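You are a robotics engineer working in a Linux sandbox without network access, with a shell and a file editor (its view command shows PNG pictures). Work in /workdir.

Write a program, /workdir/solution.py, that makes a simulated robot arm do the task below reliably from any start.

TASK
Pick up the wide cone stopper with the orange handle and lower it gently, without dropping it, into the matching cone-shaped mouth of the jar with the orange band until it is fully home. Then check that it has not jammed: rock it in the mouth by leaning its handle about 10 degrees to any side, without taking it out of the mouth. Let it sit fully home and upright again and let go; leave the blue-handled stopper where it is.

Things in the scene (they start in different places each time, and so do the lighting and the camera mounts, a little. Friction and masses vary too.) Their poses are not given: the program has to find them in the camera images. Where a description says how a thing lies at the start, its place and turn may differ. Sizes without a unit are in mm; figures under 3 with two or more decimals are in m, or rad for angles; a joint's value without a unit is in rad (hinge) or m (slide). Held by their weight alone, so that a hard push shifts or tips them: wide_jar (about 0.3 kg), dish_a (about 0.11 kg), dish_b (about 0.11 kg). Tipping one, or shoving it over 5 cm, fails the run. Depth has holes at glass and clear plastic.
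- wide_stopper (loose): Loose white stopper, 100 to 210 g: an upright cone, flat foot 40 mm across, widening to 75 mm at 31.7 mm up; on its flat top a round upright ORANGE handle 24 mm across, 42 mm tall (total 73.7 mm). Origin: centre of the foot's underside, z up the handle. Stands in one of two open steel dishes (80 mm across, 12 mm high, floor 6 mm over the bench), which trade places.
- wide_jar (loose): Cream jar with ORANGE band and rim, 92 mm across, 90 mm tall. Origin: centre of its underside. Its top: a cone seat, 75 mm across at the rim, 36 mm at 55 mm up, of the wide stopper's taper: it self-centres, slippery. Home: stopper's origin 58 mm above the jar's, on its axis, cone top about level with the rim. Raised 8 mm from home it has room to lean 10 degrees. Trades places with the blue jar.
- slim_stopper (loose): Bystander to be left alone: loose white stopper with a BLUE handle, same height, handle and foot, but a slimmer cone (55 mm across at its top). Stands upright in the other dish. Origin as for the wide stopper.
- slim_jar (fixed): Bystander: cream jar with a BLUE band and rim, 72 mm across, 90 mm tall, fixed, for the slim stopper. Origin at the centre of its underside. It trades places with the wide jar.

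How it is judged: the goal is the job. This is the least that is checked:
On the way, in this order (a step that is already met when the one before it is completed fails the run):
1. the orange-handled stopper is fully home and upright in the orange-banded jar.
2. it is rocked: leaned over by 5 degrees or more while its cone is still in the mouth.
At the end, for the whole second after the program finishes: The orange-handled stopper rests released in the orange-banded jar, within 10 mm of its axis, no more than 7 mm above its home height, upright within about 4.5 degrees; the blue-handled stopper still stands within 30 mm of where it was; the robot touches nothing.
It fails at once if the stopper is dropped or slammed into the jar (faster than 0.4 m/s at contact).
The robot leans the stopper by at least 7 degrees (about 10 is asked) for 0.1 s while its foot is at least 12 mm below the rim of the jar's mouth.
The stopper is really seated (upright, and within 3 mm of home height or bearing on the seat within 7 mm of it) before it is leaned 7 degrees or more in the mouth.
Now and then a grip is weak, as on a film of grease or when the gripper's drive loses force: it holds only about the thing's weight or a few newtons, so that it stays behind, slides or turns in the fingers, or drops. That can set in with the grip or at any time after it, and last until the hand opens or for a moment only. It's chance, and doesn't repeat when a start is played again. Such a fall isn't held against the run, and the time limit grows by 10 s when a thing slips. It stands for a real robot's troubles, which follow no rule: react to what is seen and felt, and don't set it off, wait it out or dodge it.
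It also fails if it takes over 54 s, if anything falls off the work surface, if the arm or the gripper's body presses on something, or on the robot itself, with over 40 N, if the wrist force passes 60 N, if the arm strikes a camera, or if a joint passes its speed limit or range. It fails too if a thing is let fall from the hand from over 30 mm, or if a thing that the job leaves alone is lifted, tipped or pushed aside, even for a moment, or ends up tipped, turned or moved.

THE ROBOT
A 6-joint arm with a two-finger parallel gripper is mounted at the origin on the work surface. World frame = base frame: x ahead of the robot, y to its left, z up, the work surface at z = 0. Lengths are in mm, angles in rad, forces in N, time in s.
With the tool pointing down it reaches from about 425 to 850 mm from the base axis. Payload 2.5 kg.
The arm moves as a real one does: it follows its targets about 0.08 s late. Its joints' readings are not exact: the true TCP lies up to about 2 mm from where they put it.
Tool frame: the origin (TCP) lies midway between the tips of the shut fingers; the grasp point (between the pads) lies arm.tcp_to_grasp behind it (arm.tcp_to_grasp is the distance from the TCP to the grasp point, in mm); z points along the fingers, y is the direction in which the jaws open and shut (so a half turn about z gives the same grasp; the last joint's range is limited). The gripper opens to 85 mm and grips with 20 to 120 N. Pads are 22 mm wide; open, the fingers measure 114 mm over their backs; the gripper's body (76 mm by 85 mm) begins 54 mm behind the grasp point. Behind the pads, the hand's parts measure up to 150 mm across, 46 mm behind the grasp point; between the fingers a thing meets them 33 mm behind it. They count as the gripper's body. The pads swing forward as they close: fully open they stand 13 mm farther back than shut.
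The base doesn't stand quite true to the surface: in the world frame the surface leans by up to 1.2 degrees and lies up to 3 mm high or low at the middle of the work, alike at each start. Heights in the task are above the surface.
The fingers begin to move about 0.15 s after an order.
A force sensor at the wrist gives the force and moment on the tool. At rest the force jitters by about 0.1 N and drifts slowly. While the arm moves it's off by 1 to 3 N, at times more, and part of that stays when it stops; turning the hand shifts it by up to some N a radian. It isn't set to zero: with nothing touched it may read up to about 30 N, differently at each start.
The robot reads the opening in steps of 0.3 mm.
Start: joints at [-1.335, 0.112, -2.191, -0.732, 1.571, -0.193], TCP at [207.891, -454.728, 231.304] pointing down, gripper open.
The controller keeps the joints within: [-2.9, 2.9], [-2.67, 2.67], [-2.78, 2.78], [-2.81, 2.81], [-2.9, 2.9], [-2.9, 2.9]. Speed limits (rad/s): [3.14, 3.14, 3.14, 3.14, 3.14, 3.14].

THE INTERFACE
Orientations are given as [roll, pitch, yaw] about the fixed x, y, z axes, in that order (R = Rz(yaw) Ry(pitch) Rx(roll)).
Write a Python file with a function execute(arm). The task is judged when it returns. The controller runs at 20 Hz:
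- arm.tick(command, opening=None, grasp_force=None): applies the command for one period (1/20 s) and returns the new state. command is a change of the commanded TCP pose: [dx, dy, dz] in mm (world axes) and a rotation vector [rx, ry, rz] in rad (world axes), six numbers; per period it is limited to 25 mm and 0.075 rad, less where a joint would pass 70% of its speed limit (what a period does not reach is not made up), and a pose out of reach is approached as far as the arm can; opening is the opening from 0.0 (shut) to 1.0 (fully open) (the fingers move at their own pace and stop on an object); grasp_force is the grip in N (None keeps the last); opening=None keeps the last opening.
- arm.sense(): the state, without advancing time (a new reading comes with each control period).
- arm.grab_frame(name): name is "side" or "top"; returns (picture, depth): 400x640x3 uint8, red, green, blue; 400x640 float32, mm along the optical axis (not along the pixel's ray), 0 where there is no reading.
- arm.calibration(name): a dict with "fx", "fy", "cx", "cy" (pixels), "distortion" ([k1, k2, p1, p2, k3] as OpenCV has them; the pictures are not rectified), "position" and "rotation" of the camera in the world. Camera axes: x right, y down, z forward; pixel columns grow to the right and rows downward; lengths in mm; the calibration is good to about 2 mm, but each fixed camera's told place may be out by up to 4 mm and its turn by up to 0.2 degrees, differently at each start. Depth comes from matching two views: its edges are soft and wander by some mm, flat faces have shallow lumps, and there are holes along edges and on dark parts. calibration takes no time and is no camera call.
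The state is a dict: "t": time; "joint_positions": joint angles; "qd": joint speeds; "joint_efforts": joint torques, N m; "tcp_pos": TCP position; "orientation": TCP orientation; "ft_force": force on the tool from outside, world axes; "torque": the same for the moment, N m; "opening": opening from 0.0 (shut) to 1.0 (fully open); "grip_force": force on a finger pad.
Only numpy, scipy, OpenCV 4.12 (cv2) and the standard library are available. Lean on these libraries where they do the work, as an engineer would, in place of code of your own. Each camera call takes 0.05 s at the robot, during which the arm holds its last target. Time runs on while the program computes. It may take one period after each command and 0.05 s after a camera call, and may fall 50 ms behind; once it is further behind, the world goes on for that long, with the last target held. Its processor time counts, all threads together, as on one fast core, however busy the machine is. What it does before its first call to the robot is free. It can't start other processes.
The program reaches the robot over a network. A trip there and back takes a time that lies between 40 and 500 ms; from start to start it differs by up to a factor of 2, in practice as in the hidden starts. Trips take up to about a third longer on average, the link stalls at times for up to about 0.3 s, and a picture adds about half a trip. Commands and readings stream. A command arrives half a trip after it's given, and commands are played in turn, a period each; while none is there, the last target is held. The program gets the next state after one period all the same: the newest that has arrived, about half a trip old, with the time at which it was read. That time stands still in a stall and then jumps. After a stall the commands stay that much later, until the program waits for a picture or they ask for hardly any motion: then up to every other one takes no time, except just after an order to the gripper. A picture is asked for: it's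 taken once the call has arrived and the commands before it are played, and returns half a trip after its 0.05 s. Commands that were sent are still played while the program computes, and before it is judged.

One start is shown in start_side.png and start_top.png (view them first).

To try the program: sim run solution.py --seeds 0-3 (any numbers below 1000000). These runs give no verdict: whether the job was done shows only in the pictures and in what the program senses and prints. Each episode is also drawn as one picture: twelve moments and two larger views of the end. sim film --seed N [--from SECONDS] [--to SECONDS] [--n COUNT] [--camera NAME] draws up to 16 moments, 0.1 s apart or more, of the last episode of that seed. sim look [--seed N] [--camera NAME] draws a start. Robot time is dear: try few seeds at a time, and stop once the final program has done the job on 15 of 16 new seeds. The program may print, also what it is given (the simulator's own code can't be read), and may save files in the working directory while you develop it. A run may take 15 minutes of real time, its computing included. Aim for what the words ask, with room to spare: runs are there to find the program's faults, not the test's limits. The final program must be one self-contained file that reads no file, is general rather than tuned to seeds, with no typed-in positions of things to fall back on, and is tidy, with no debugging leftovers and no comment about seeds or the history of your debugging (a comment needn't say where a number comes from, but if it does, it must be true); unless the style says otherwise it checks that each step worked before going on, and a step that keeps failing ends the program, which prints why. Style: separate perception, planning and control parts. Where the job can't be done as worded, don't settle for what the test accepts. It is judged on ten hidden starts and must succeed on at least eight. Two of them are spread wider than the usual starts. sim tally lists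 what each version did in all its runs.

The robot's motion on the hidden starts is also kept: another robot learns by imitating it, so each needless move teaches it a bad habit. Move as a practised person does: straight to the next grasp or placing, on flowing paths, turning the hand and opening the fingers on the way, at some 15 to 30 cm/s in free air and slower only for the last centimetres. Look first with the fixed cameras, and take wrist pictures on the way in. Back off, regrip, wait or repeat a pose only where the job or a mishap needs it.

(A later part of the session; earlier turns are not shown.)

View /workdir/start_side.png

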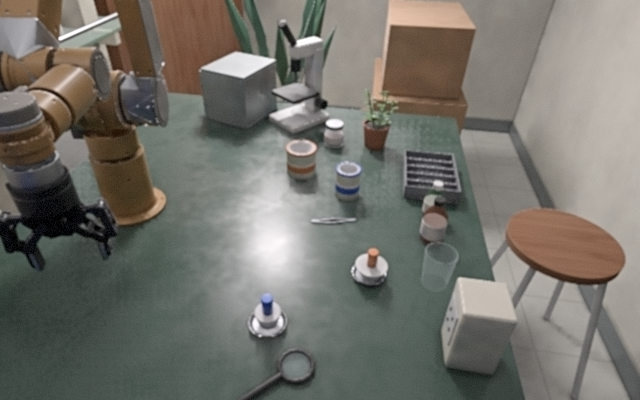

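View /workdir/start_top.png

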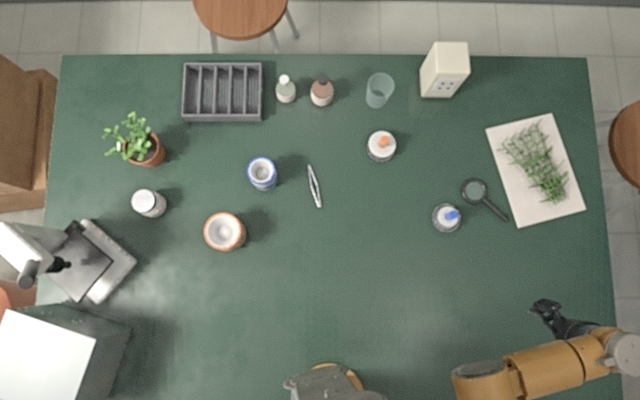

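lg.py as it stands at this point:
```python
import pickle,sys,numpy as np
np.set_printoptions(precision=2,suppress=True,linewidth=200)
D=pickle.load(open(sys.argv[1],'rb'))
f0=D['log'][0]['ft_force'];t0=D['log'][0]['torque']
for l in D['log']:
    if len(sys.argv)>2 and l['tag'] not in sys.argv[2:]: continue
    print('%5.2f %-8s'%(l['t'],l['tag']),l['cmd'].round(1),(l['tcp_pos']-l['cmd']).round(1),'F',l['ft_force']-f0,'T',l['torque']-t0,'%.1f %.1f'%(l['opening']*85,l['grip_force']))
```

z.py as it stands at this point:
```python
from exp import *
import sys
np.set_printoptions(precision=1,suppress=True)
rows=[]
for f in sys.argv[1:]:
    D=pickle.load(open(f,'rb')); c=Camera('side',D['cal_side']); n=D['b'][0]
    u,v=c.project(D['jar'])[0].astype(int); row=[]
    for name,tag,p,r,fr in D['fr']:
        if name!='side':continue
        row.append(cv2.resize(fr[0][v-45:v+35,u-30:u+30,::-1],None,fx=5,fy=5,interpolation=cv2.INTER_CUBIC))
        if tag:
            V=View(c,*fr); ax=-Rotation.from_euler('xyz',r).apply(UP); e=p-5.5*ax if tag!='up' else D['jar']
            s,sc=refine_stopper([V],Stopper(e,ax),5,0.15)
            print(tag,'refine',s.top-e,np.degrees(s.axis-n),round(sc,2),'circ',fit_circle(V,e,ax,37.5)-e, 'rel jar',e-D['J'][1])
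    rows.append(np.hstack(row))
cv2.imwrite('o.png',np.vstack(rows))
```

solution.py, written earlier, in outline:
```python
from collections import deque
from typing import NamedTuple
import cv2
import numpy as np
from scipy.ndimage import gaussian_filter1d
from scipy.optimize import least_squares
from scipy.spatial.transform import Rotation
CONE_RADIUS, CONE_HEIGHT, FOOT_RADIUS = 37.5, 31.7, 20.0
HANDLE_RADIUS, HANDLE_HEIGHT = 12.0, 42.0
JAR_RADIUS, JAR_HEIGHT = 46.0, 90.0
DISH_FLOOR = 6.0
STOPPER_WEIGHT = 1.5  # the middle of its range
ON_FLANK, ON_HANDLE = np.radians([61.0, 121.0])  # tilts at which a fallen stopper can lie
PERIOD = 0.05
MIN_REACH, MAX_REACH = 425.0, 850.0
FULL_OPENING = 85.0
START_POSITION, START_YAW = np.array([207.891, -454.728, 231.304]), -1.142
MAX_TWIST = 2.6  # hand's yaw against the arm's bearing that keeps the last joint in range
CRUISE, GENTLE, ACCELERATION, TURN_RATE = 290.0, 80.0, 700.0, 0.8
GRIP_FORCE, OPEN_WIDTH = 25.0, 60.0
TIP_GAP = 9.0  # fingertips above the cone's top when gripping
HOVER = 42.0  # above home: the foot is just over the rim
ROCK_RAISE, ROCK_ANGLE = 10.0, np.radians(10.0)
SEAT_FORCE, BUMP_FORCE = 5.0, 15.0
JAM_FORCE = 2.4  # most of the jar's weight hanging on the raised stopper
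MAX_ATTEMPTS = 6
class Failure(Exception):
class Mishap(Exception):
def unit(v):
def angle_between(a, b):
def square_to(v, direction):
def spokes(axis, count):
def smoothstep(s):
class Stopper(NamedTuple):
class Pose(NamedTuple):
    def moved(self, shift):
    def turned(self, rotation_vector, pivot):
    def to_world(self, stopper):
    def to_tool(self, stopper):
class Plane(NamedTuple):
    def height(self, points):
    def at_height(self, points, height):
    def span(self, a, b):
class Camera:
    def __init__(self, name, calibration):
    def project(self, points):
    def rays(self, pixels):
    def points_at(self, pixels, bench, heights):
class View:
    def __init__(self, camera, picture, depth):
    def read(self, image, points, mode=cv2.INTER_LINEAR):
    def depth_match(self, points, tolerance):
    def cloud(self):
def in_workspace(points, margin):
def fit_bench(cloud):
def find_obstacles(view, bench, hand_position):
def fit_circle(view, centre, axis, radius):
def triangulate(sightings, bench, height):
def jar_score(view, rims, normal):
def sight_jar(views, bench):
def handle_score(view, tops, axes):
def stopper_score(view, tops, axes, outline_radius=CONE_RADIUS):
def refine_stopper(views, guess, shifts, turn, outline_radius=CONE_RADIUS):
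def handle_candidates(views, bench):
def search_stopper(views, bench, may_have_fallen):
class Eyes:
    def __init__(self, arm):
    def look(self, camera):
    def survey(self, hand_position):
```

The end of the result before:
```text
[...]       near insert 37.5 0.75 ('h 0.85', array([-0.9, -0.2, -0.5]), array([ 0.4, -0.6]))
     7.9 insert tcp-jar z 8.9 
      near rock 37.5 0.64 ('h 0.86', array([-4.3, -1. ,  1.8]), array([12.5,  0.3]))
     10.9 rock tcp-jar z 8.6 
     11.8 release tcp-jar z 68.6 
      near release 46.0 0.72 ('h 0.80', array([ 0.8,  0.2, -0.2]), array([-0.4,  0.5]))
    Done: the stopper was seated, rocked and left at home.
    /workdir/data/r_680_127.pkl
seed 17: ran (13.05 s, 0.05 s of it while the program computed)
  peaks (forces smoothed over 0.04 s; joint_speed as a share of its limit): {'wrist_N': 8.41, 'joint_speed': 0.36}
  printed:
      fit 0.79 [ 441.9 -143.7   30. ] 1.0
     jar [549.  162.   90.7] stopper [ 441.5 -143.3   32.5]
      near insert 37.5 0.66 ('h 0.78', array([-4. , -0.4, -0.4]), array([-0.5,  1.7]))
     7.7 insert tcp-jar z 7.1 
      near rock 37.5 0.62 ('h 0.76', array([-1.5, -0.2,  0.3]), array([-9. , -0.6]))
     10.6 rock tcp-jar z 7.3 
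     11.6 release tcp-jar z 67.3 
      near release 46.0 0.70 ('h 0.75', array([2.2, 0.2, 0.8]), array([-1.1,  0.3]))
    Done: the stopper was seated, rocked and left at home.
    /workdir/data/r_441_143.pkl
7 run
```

```bash
cd /workdir; python3 lg.py data/r_478_29.pkl | awk '$1>2.7 && $1<7.3' | awk 'NR%2==0'; echo;  python3 lg.py data/r_627_208.pkl | awk '$1>6.5 && $1<13.6'| awk 'NR%2==0'; sim film --seed 12 --from 3 --to 14 --n 16
```

```text
 2.78 pick     [478.1 -30.   44.1] [0.6 0.3 8.6] F [-0.79  0.11 -0.03] T [ 0.01 -0.03  0.03] 60.0 0.0
 2.88 pick     [478.2 -30.   43.2] [0.5 0.3 2.3] F [-0.29  0.04 -0.46] T [ 0.01 -0.02  0.03] 60.0 0.0
 2.98 pick     [478.2 -30.   43.2] [-0.1  0.5 -0.7] F [-0.18  0.18 -0.55] T [0.02 0.02 0.04] 60.0 0.0
 3.08 pick     [478.2 -30.   43.2] [ 0.6  0.4 -0.1] F [-0.09 -0.09  0.08] T [ 0.02 -0.01  0.02] 60.0 0.0
 3.18 pick     [478.2 -30.   43.2] [ 0.6  0.4 -0.1] F [-0.16 -0.16  0.44] T [ 0.03 -0.02  0.03] 48.2 0.0
 3.28 pick     [478.2 -30.   43.2] [ 0.5  0.4 -0.2] F [-0.41 -0.05  0.05] T [ 0.03 -0.02  0.03] 33.1 0.0
 3.38 pick     [478.2 -30.   43.2] [0.5 0.3 0.1] F [-0.13  0.29 -0.06] T [ 0.05 -0.07  0.03] 23.2 25.2
 3.48 carry    [478.1 -30.   44.1] [ 0.3  0.2 -0.9] F [-0.19  0.18  0.06] T [ 0.07 -0.06  0.02] 23.2 25.3
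 3.58 carry    [478.1 -30.1  50.6] [ 0.   0.2 -7.2] F [-0.57  0.06 -2.56] T [-0.   -0.01  0.03] 23.2 25.1
 3.68 carry    [477.9 -30.2  62.5] [ -0.5   0.3 -15. ] F [ 0.26  0.38 -2.29] T [0.04 0.1  0.04] 23.2 25.0
 3.78 carry    [477.6 -30.5  81.3] [ -0.3   0.4 -23.7] F [-1.13 -0.56 -2.47] T [ 0.02 -0.02  0.02] 22.9 24.6
 3.88 carry    [478.2 -29.3 106.8] [ -1.5  -1.  -32.9] F [-0.93  0.43 -3.31] T [ 0.03 -0.    0.03] 22.4 24.5
 3.98 carry    [481.9 -22.4 129.2] [ -5.3  -7.8 -31.7] F [-0.12  0.57  0.39] T [-0.04  0.01  0.04] 11.0 0.0
 4.08 carry    [485.1 -16.7 143.7] [ -5.1  -9.2 -20.1] F [-1.1  1.4  0.8] T [-0.01  0.01  0.03] 0.0 0.0
 4.18 carry    [486.5 -14.2 149.8] [-2.1 -4.9 -7.9] F [-0.6   0.77  1.1 ] T [ 0.04 -0.03  0.03] 0.0 0.0
 4.28 let_go_after_mishap [486.5 -14.2 149.8] [-0.3 -1.1  0.9] F [-0.6   0.69  0.58] T [ 0.05 -0.    0.02] 0.0 0.0
 4.38 let_go_after_mishap [486.5 -14.2 149.8] [-0.6 -0.4  1.1] F [-0.11  0.15 -0.7 ] T [ 0.01 -0.01  0.03] 0.0 0.0
 4.48 let_go_after_mishap [486.5 -14.2 149.8] [-0.8 -0.4  0.3] F [-0.5   0.01 -0.04] T [ 0.   -0.01  0.04] 0.0 0.0
 4.58 let_go_after_mishap [486.5 -14.2 149.8] [-0.6 -0.3 -0.1] F [-0.54  0.22 -0.12] T [ 0.01 -0.02  0.04] 4.7 0.0
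 4.68 let_go_after_mishap [486.5 -14.2 149.8] [-0.3 -0.2 -0.1] F [-0.64  0.52 -0.17] T [ 0.   -0.02  0.03] 19.6 0.0
 4.78 let_go_after_mishap [486.5 -14.2 149.8] [-0.2 -0.  -0.1] F [-0.49  0.52 -0.01] T [ 0.   -0.02  0.04] 34.4 0.0
 4.88 let_go_after_mishap [486.5 -14.2 149.8] [-0.1  0.  -0.1] F [-0.85  0.43 -0.07] T [ 0.01 -0.02  0.04] 49.3 0.0
 5.12 pick     [486.3 -14.6 149.1] [0.2 0.5 0.7] F [-0.72  0.15 -0.06] T [ 0.01 -0.02  0.03] 60.0 0.0
 5.22 pick     [484.7 -17.4 143.4] [1.8 3.3 6. ] F [-0.83  0.37  0.06] T [ 0.02 -0.02  0.03] 60.0 0.0
 5.32 pick     [482.2 -21.9 131.3] [ 4.3  5.8 15. ] F [-0.52  0.54  1.02] T [ 0.03 -0.04  0.03] 60.0 0.0
 5.42 pick     [479.9 -26.2 112.3] [ 4.4  6.  23.5] F [-0.97  0.76  0.5 ] T [ 0.01 -0.02  0.04] 60.0 0.0
 5.52 pick     [478.5 -29.   89.5] [ 3.7  4.  29.1] F [-0.47  0.19  1.3 ] T [ 0.02 -0.02  0.03] 60.0 0.0
 5.62 pick     [478.  -29.9  72.4] [ 1.6  1.6 22.6] F [-0.68 -0.6  -2.03] T [-0.   -0.05  0.03] 60.0 0.0
 5.72 pick     [478.  -30.1  61.9] [ 0.4  0.7 14.4] F [-0.09 -0.03 -0.61] T [ 0.01 -0.04  0.04] 60.0 0.0
 5.82 pick     [478.  -30.1  54.1] [-0.9  0.7  8.5] F [-0.94  0.24 -0.56] T [ 0.03 -0.01  0.02] 60.0 0.0
 5.92 pick     [478.1 -30.   46.5] [-0.4  0.4  8.5] F [-0.31  0.08  0.55] T [ 0.02 -0.02  0.03] 60.0 0.0
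 6.02 pick     [478.2 -30.   43.2] [0.  0.2 4.7] F [-0.33  0.28  0.16] T [-0.   -0.03  0.04] 60.0 0.0
 6.12 pick     [478.2 -30.   43.2] [-0.6  0.4 -0.9] F [-0.24 -0.23 -0.1 ] T [0.02 0.   0.03] 60.0 0.0
 6.22 pick     [478.2 -30.   43.2] [ 0.   0.3 -0.8] F [-0.31  0.11  0.87] T [ 0.02 -0.03  0.02] 60.0 0.0
 6.32 pick     [478.2 -30.   43.2] [-0.1  0.3 -0.8] F [-0.57 -0.1  -0.54] T [0.03 0.   0.03] 55.3 0.0
 6.42 pick     [478.2 -30.   43.2] [ 0.2  0.1 -0.3] F [-0.09 -0.17 -0.23] T [0.03 0.01 0.03] 40.7 0.0
 6.52 pick     [478.2 -30.   43.2] [ 0.3 -0.1 -0. ] F [-0.89 -1.    0.26] T [-0.07  0.1   0.02] 25.6 0.2
 6.62 pick     [478.2 -30.   43.2] [ 0.4 -0.1  0.1] F [-0.09 -0.23 -1.09] T [ 0.03 -0.04  0.01] 23.2 25.8
 6.72 carry    [478.1 -30.   46.7] [ 0.3 -0.  -3.4] F [ 0.13 -0.33 -0.15] T [ 0.02 -0.07  0.01] 23.2 25.8
 6.82 carry    [478.  -30.1  55.7] [ -0.2   0.1 -11. ] F [-0.01 -0.23 -2.47] T [0.03 0.   0.03] 23.2 25.6
 6.92 carry    [477.8 -30.4  71. ] [ -0.4   0.4 -19.1] F [ 0.06  1.06 -1.9 ] T [ 0.01 -0.    0.04] 23.2 25.6
 7.02 carry    [477.6 -30.5  93.3] [ -0.6   0.3 -28.5] F [ 0.05  0.21 -2.75] T [0.01 0.   0.03] 23.2 25.6
 7.12 carry    [479.7 -26.6 118.9] [ -3.2  -3.8 -34.2] F [-0.48 -0.06 -2.89] T [ 0.   -0.01  0.03] 23.2 25.6
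 7.22 carry    [485.  -17.  137.8] [ -7.9 -11.7 -27.5] F [-1.98 -0.44 -0.89] T [-0.07  0.04  0.04] 23.2 25.6

 6.58 insert   [407.4  95.2 109.3] [ 0.3 -0.   4.6] F [ 0.56  0.11 -1.43] T [ 0.01 -0.01  0.07] 23.2 25.2
 6.67 insert   [407.4  95.3 106.8] [ 0.  -0.   2.6] F [ 0.07  0.23 -2.05] T [ 0.01 -0.    0.08] 23.2 25.2
 6.78 insert   [407.4  95.3 105.2] [ 0.1 -0.1  1.6] F [ 0.09  0.14 -1.74] T [ 0.01 -0.01  0.08] 23.2 25.2
 6.78 insert   [407.4  95.3 104.1] [ 0.1 -0.1  2.5] F [ 0.16  0.1  -1.58] T [ 0.01 -0.01  0.08] 23.2 25.2
 6.97 insert   [407.4  95.3 103.7] [ 0.1 -0.1  1.4] F [-0.19 -0.07 -1.3 ] T [ 0.01 -0.    0.08] 23.2 25.2
 7.08 insert   [407.5  95.3 102.8] [ 0.4 -0.   2.4] F [ 0.46  0.27 -0.76] T [ 0.03 -0.01  0.07] 23.2 25.2
 7.17 insert   [407.5  95.3 101.9] [ 0.2 -0.   2.1] F [ 0.32  0.13 -1.05] T [0.02 0.   0.07] 23.2 25.2
 7.28 insert   [407.5  95.3 101. ] [0.3 0.  2.2] F [ 1.01  0.3  -0.56] T [ 0.07 -0.14  0.07] 23.2 25.3
 7.37 insert   [407.6  95.4 100.1] [ 0.5 -0.   2.4] F [1.58 0.66 0.39] T [ 0.13 -0.28  0.07] 23.2 25.4
 7.47 insert   [407.9  95.5  99.2] [ 0.  -0.1  2.2] F [1.47 0.5  0.61] T [ 0.11 -0.25  0.06] 23.2 25.4
 7.58 insert   [408.   95.6  98.6] [-0.  -0.3  1.9] F [ 0.28 -0.08  3.16] T [-0.01  0.01  0.06] 23.2 25.9
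 7.67 insert   [408.1  95.6  98.4] [-0.1 -0.1  1.1] F [1.04 0.26 3.39] T [ 0.02 -0.13  0.06] 23.2 26.8
 7.78 insert   [408.3  95.6  98.2] [-0.3  0.   0.5] F [1.85 0.25 3.37] T [ 0.05 -0.29  0.06] 23.2 27.4
 7.88 insert   [408.6  95.6  98. ] [-0.6 -0.   0.5] F [1.61 0.59 3.45] T [ 0.07 -0.3   0.06] 23.2 27.6
 7.97 insert   [408.8  95.7  97.8] [-0.8 -0.1  0.4] F [0.51 0.33 3.46] T [ 0.05 -0.09  0.07] 23.2 27.9
 8.07 insert   [408.9  95.7  97.6] [-0.8 -0.1  0.2] F [-0.44  0.12  3.36] T [0.02 0.12 0.08] 23.2 28.2
 8.18 insert   [408.7  95.7  97.4] [-0.5 -0.1  0. ] F [-1.38 -0.29  3.34] T [-0.07  0.33  0.07] 23.2 28.5
 8.28 insert   [408.3  95.6  97.1] [-0.1  0.  -0. ] F [-2.07 -0.23  3.34] T [-0.09  0.46  0.08] 23.2 28.7
 8.38 insert   [407.9  95.5  96.9] [0.5 0.2 0.2] F [-1.42  0.02  2.72] T [-0.06  0.41  0.07] 23.2 28.7
 8.47 insert   [407.5  95.5  96.6] [1.1 0.2 0.5] F [-0.96  0.19  1.42] T [-0.03  0.34  0.06] 23.2 28.6
 8.57 insert   [407.3  95.4  95.9] [1.3 0.3 1.2] F [0.91 0.39 0.48] T [ 0.   -0.07  0.06] 23.2 28.5
 8.68 insert   [407.4  95.4  95. ] [1.  0.3 2.1] F [1.83 0.18 1.58] T [ 0.01 -0.29  0.06] 23.2 28.6
 8.78 insert   [407.7  95.4  94.7] [0.7 0.3 2.1] F [1.61 0.21 3.74] T [ 0.05 -0.26  0.07] 23.2 29.0
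 8.88 insert   [407.9  95.5  94.5] [0.4 0.4 1.2] F [2.41 0.76 3.53] T [ 0.12 -0.49  0.07] 23.2 29.9
 8.97 insert   [408.4  95.6  94.3] [-0.4  0.2  0.6] F [2.41 0.7  3.42] T [ 0.12 -0.46  0.06] 23.2 30.6
 9.07 insert   [408.9  95.7  94.2] [-0.9  0.   0.5] F [2.89 0.98 3.75] T [ 0.15 -0.49  0.06] 23.2 30.8
 9.18 insert   [408.9  95.7  94. ] [-1.  -0.   0.3] F [1.03 0.7  3.71] T [ 0.1  -0.19  0.06] 23.2 31.2
 9.28 let_go_after_mishap [408.9  95.7  94. ] [-0.8 -0.1 -0.1] F [-0.85  0.17  3.08] T [0.02 0.23 0.07] 23.2 31.3
 9.38 let_go_after_mishap [408.7  95.7  93.9] [-0.7 -0.1 -0.3] F [-1.01 -0.03  2.96] T [-0.02  0.29  0.07] 23.2 31.3
 9.47 let_go_after_mishap [408.4  95.7  93.6] [-0.3 -0.1 -0.1] F [-1.85 -0.04  3.02] T [-0.04  0.42  0.08] 23.2 31.3
 9.57 let_go_after_mishap [408.1  95.6  93.4] [ 0.  -0.  -0.1] F [-1.18 -0.14  2.94] T [-0.04  0.31  0.07] 23.2 31.3
 9.67 let_go_after_mishap [407.7  95.6  93.1] [0.6 0.1 0.2] F [-1.04 -0.02  1.77] T [-0.02  0.35  0.07] 23.2 31.2
 9.78 let_go_after_mishap [407.4  95.5  92.7] [0.9 0.1 0.6] F [ 0.13 -0.09  1.74] T [-0.    0.1   0.06] 23.2 31.2
 9.88 let_go_after_mishap [407.4  95.5  92.3] [0.8 0.1 1. ] F [ 1.13 -0.02  2.71] T [ 0.01 -0.09  0.06] 23.2 31.2
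 9.97 let_go_after_mishap [407.5  95.5  92. ] [0.7 0.1 1. ] F [1.45 0.35 3.56] T [ 0.07 -0.18  0.07] 23.2 31.3
10.07 let_go_after_mishap [407.7  95.6  91.9] [ 0.4 -0.   0.8] F [1.86 0.55 3.5 ] T [ 0.1  -0.3   0.06] 23.2 31.3
10.18 let_go_after_mishap [408.1  95.7  91.7] [ 0.  -0.1  0.7] F [2.41 0.71 3.29] T [ 0.12 -0.44  0.07] 23.2 31.3
10.27 let_go_after_mishap [408.5  95.8  91.5] [-0.6 -0.2  0.5] F [2.43 0.71 3.5 ] T [ 0.11 -0.45  0.07] 23.2 31.3
10.37 let_go_after_mishap [409.   95.9  91.3] [-1.2 -0.3  0.2] F [1.56 0.64 3.44] T [ 0.1  -0.28  0.06] 23.2 31.3
10.47 let_go_after_mishap [409.2  96.   91. ] [-1.1 -0.4 -0. ] F [-1.06  0.23  3.55] T [0.02 0.25 0.08] 23.2 31.3
10.57 let_go_after_mishap [408.8  96.   90.9] [-0.5 -0.5 -0.1] F [-1.73 -0.05  3.26] T [-0.02  0.43  0.08] 23.2 31.3
10.68 let_go_after_mishap [408.4  95.9  90.6] [ 0.1 -0.4 -0.1] F [-0.89 -0.45  3.4 ] T [-0.06  0.25  0.07] 23.2 31.3
10.78 let_go_after_mishap [408.2  95.8  90.4] [ 0.4 -0.3  0. ] F [-1.78 -0.54  2.84] T [-0.13  0.46  0.07] 23.2 31.3
10.88 let_go_after_mishap [407.8  95.7  90.1] [ 0.8 -0.1  0.3] F [-0.47 -0.49  1.96] T [-0.13  0.22  0.06] 23.2 31.2
10.97 let_go_after_mishap [407.6  95.6  89.7] [0.9 0.  0.7] F [ 1.08 -0.24  1.36] T [-0.1  -0.12  0.06] 23.2 31.2
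11.07 let_go_after_mishap [407.8  95.5  89.3] [0.7 0.1 1.1] F [ 1.1  -0.04  3.15] T [-0.09 -0.15  0.06] 23.2 31.3
11.18 let_go_after_mishap [408.   95.4  89.1] [0.4 0.3 0.9] F [1.82 0.2  3.27] T [ 0.02 -0.27  0.06] 23.2 31.3
11.28 let_go_after_mishap [408.3  95.4  88.8] [0.1 0.3 0.8] F [1.16 0.5  5.48] T [ 0.05 -0.16  0.06] 23.2 32.5
11.38 let_go_after_mishap [408.3  95.4  89. ] [0.1 0.3 0.5] F [-0.62  0.26  9.13] T [0.02 0.19 0.07] 23.2 34.9
11.47 let_go_after_mishap [408.3  95.4  89. ] [0.1 0.3 0.5] F [-1.5   0.26 10.51] T [0.01 0.34 0.08] 23.2 35.7
11.57 let_go_after_mishap [408.3  95.4  89. ] [0.2 0.3 0.5] F [-1.5   0.16 10.59] T [0.01 0.35 0.07] 23.2 35.7
11.68 let_go_after_mishap [408.3  95.4  89. ] [-0.4  0.2 -0.1] F [-0.54 -0.62  2.78] T [-0.05  0.09  0.08] 31.3 1.3
11.78 let_go_after_mishap [408.3  95.4  89. ] [-0.5  0.3 -0.1] F [0.49 0.03 0.82] T [ 0.01 -0.03  0.08] 46.2 0.0
12.03 pick     [408.4  95.5  89.9] [-0.7  0.2 -1.2] F [ 0.8   0.06 -0.07] T [ 0.01 -0.01  0.07] 60.0 0.0
12.13 pick     [409.2  95.7  94.8] [-1.8 -0.2 -6.3] F [ 0.52  0.03 -0.69] T [ 0.   -0.    0.07] 60.0 0.0
12.22 pick     [409.9  95.9  99.7] [-2.2 -0.4 -7.8] F [ 0.29  0.51 -0.09] T [0.01 0.   0.06] 60.0 0.0
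12.33 pick     [410.1  96.  100.6] [-0.3 -0.4 -1.7] F [0.15 0.32 0.54] T [ 0.   -0.    0.08] 60.0 0.0
12.43 pick     [410.1  96.  100.6] [ 0.5 -0.4  0.6] F [0.23 0.55 0.71] T [ 0.01 -0.02  0.08] 60.0 0.0
12.53 pick     [410.1  96.  100.6] [ 0.1 -0.4  0.3] F [0.16 0.41 0.11] T [ 0.01 -0.    0.08] 59.5 0.0
12.63 pick     [410.1  96.  100.6] [ 0.  -0.3  0.2] F [ 0.11  0.23 -0.22] T [0.   0.01 0.07] 45.6 0.0
12.73 pick     [410.1  96.  100.6] [ 0.  -0.2  0.3] F [ 0.16  0.31 -0.16] T [ 0.01 -0.    0.07] 30.8 0.0
12.83 pick     [410.1  96.  100.6] [ 0.2 -0.2  0.4] F [-0.72 -0.48  3.02] T [-0.07  0.16  0.08] 23.2 26.5
12.93 pick     [410.1  96.  100.5] [ 0.2 -0.2  0.4] F [-1.35 -0.57  4.4 ] T [-0.12  0.32  0.07] 23.2 26.6
13.03 rock     [410.1  96.  100.7] [ 0.3 -0.2  0.1] F [-2.12 -0.77  6.51] T [-0.15  0.45  0.08] 23.2 26.8
13.13 rock     [410.   96.  102.6] [ 0.3 -0.2 -1.8] F [-2.28 -1.07  7.92] T [-0.17  0.47  0.08] 23.2 27.0
13.22 rock     [410.   95.9 105.4] [-0.3 -0.  -4.4] F [ 1.45 -0.19 -0.66] T [-0.04 -0.26  0.07] 23.2 26.2
13.32 rock     [410.   95.9 108.3] [-1.2  0.2 -5.1] F [ 0.23 -0.12 -1.51] T [-0.    0.01  0.06] 23.2 26.1
13.43 rock     [410.1  95.9 110.2] [-1.   0.2 -3.2] F [ 0.04 -0.2  -1.42] T [-0.02 -0.01  0.07] 23.2 26.1
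13.53 rock     [410.4  96.  110.4] [-1.5  0.3 -1.6] F [ 0.27  0.06 -1.46] T [ 0.   -0.01  0.07] 23.2 26.1
picture: /workdir/pics/part_0_12.png
```

View /workdir/pics/part_0_12.png

```bash
cd /workdir; cat > z.py <<'E'
from solution import *
import sys,pickle
rows=[]
for f in sys.argv[1:]:
    D=pickle.load(open(f,'rb')); c=Camera('side',D['cal_side']); c.position=D['side']; n=D['b'][0]
    u,v=c.project(D['jar'])[0].astype(int); row=[]
    for i,e,tag in D['tr']:
        if tag not in('insert','rock'): continue
        im=cv2.resize(D['fr'][i][2][0][v-35:v+20,u-25:u+25,::-1],None,fx=8,fy=8,interpolation=cv2.INTER_CUBIC)
        e=Stopper(*e); V=View(c,*D['fr'][i][2]); s,_=refine_stopper([V],e,2.5*np.array([unit(np.cross(e.top-c.position,n)),n]),.12)
        im2=im.copy()
        for P in list(s.top+spokes(e.axis,40)*37.5)+list(s.top+np.outer(np.arange(0,43,6),e.axis)):
            p=(c.project(P)[0]-[u-25,v-35]+.5)*8; cv2.circle(im2,tuple(p.astype(int)),2,(0,255,0),-1)
        row+=[im,im2]
    rows.append(np.hstack(row[:4]))
cv2.imwrite('o.png',np.vstack(rows))
E
python3 z.py data/r_478_29.pkl data/r_594_161.pkl data/r_559_338.pkl
```

View /workdir/o.png

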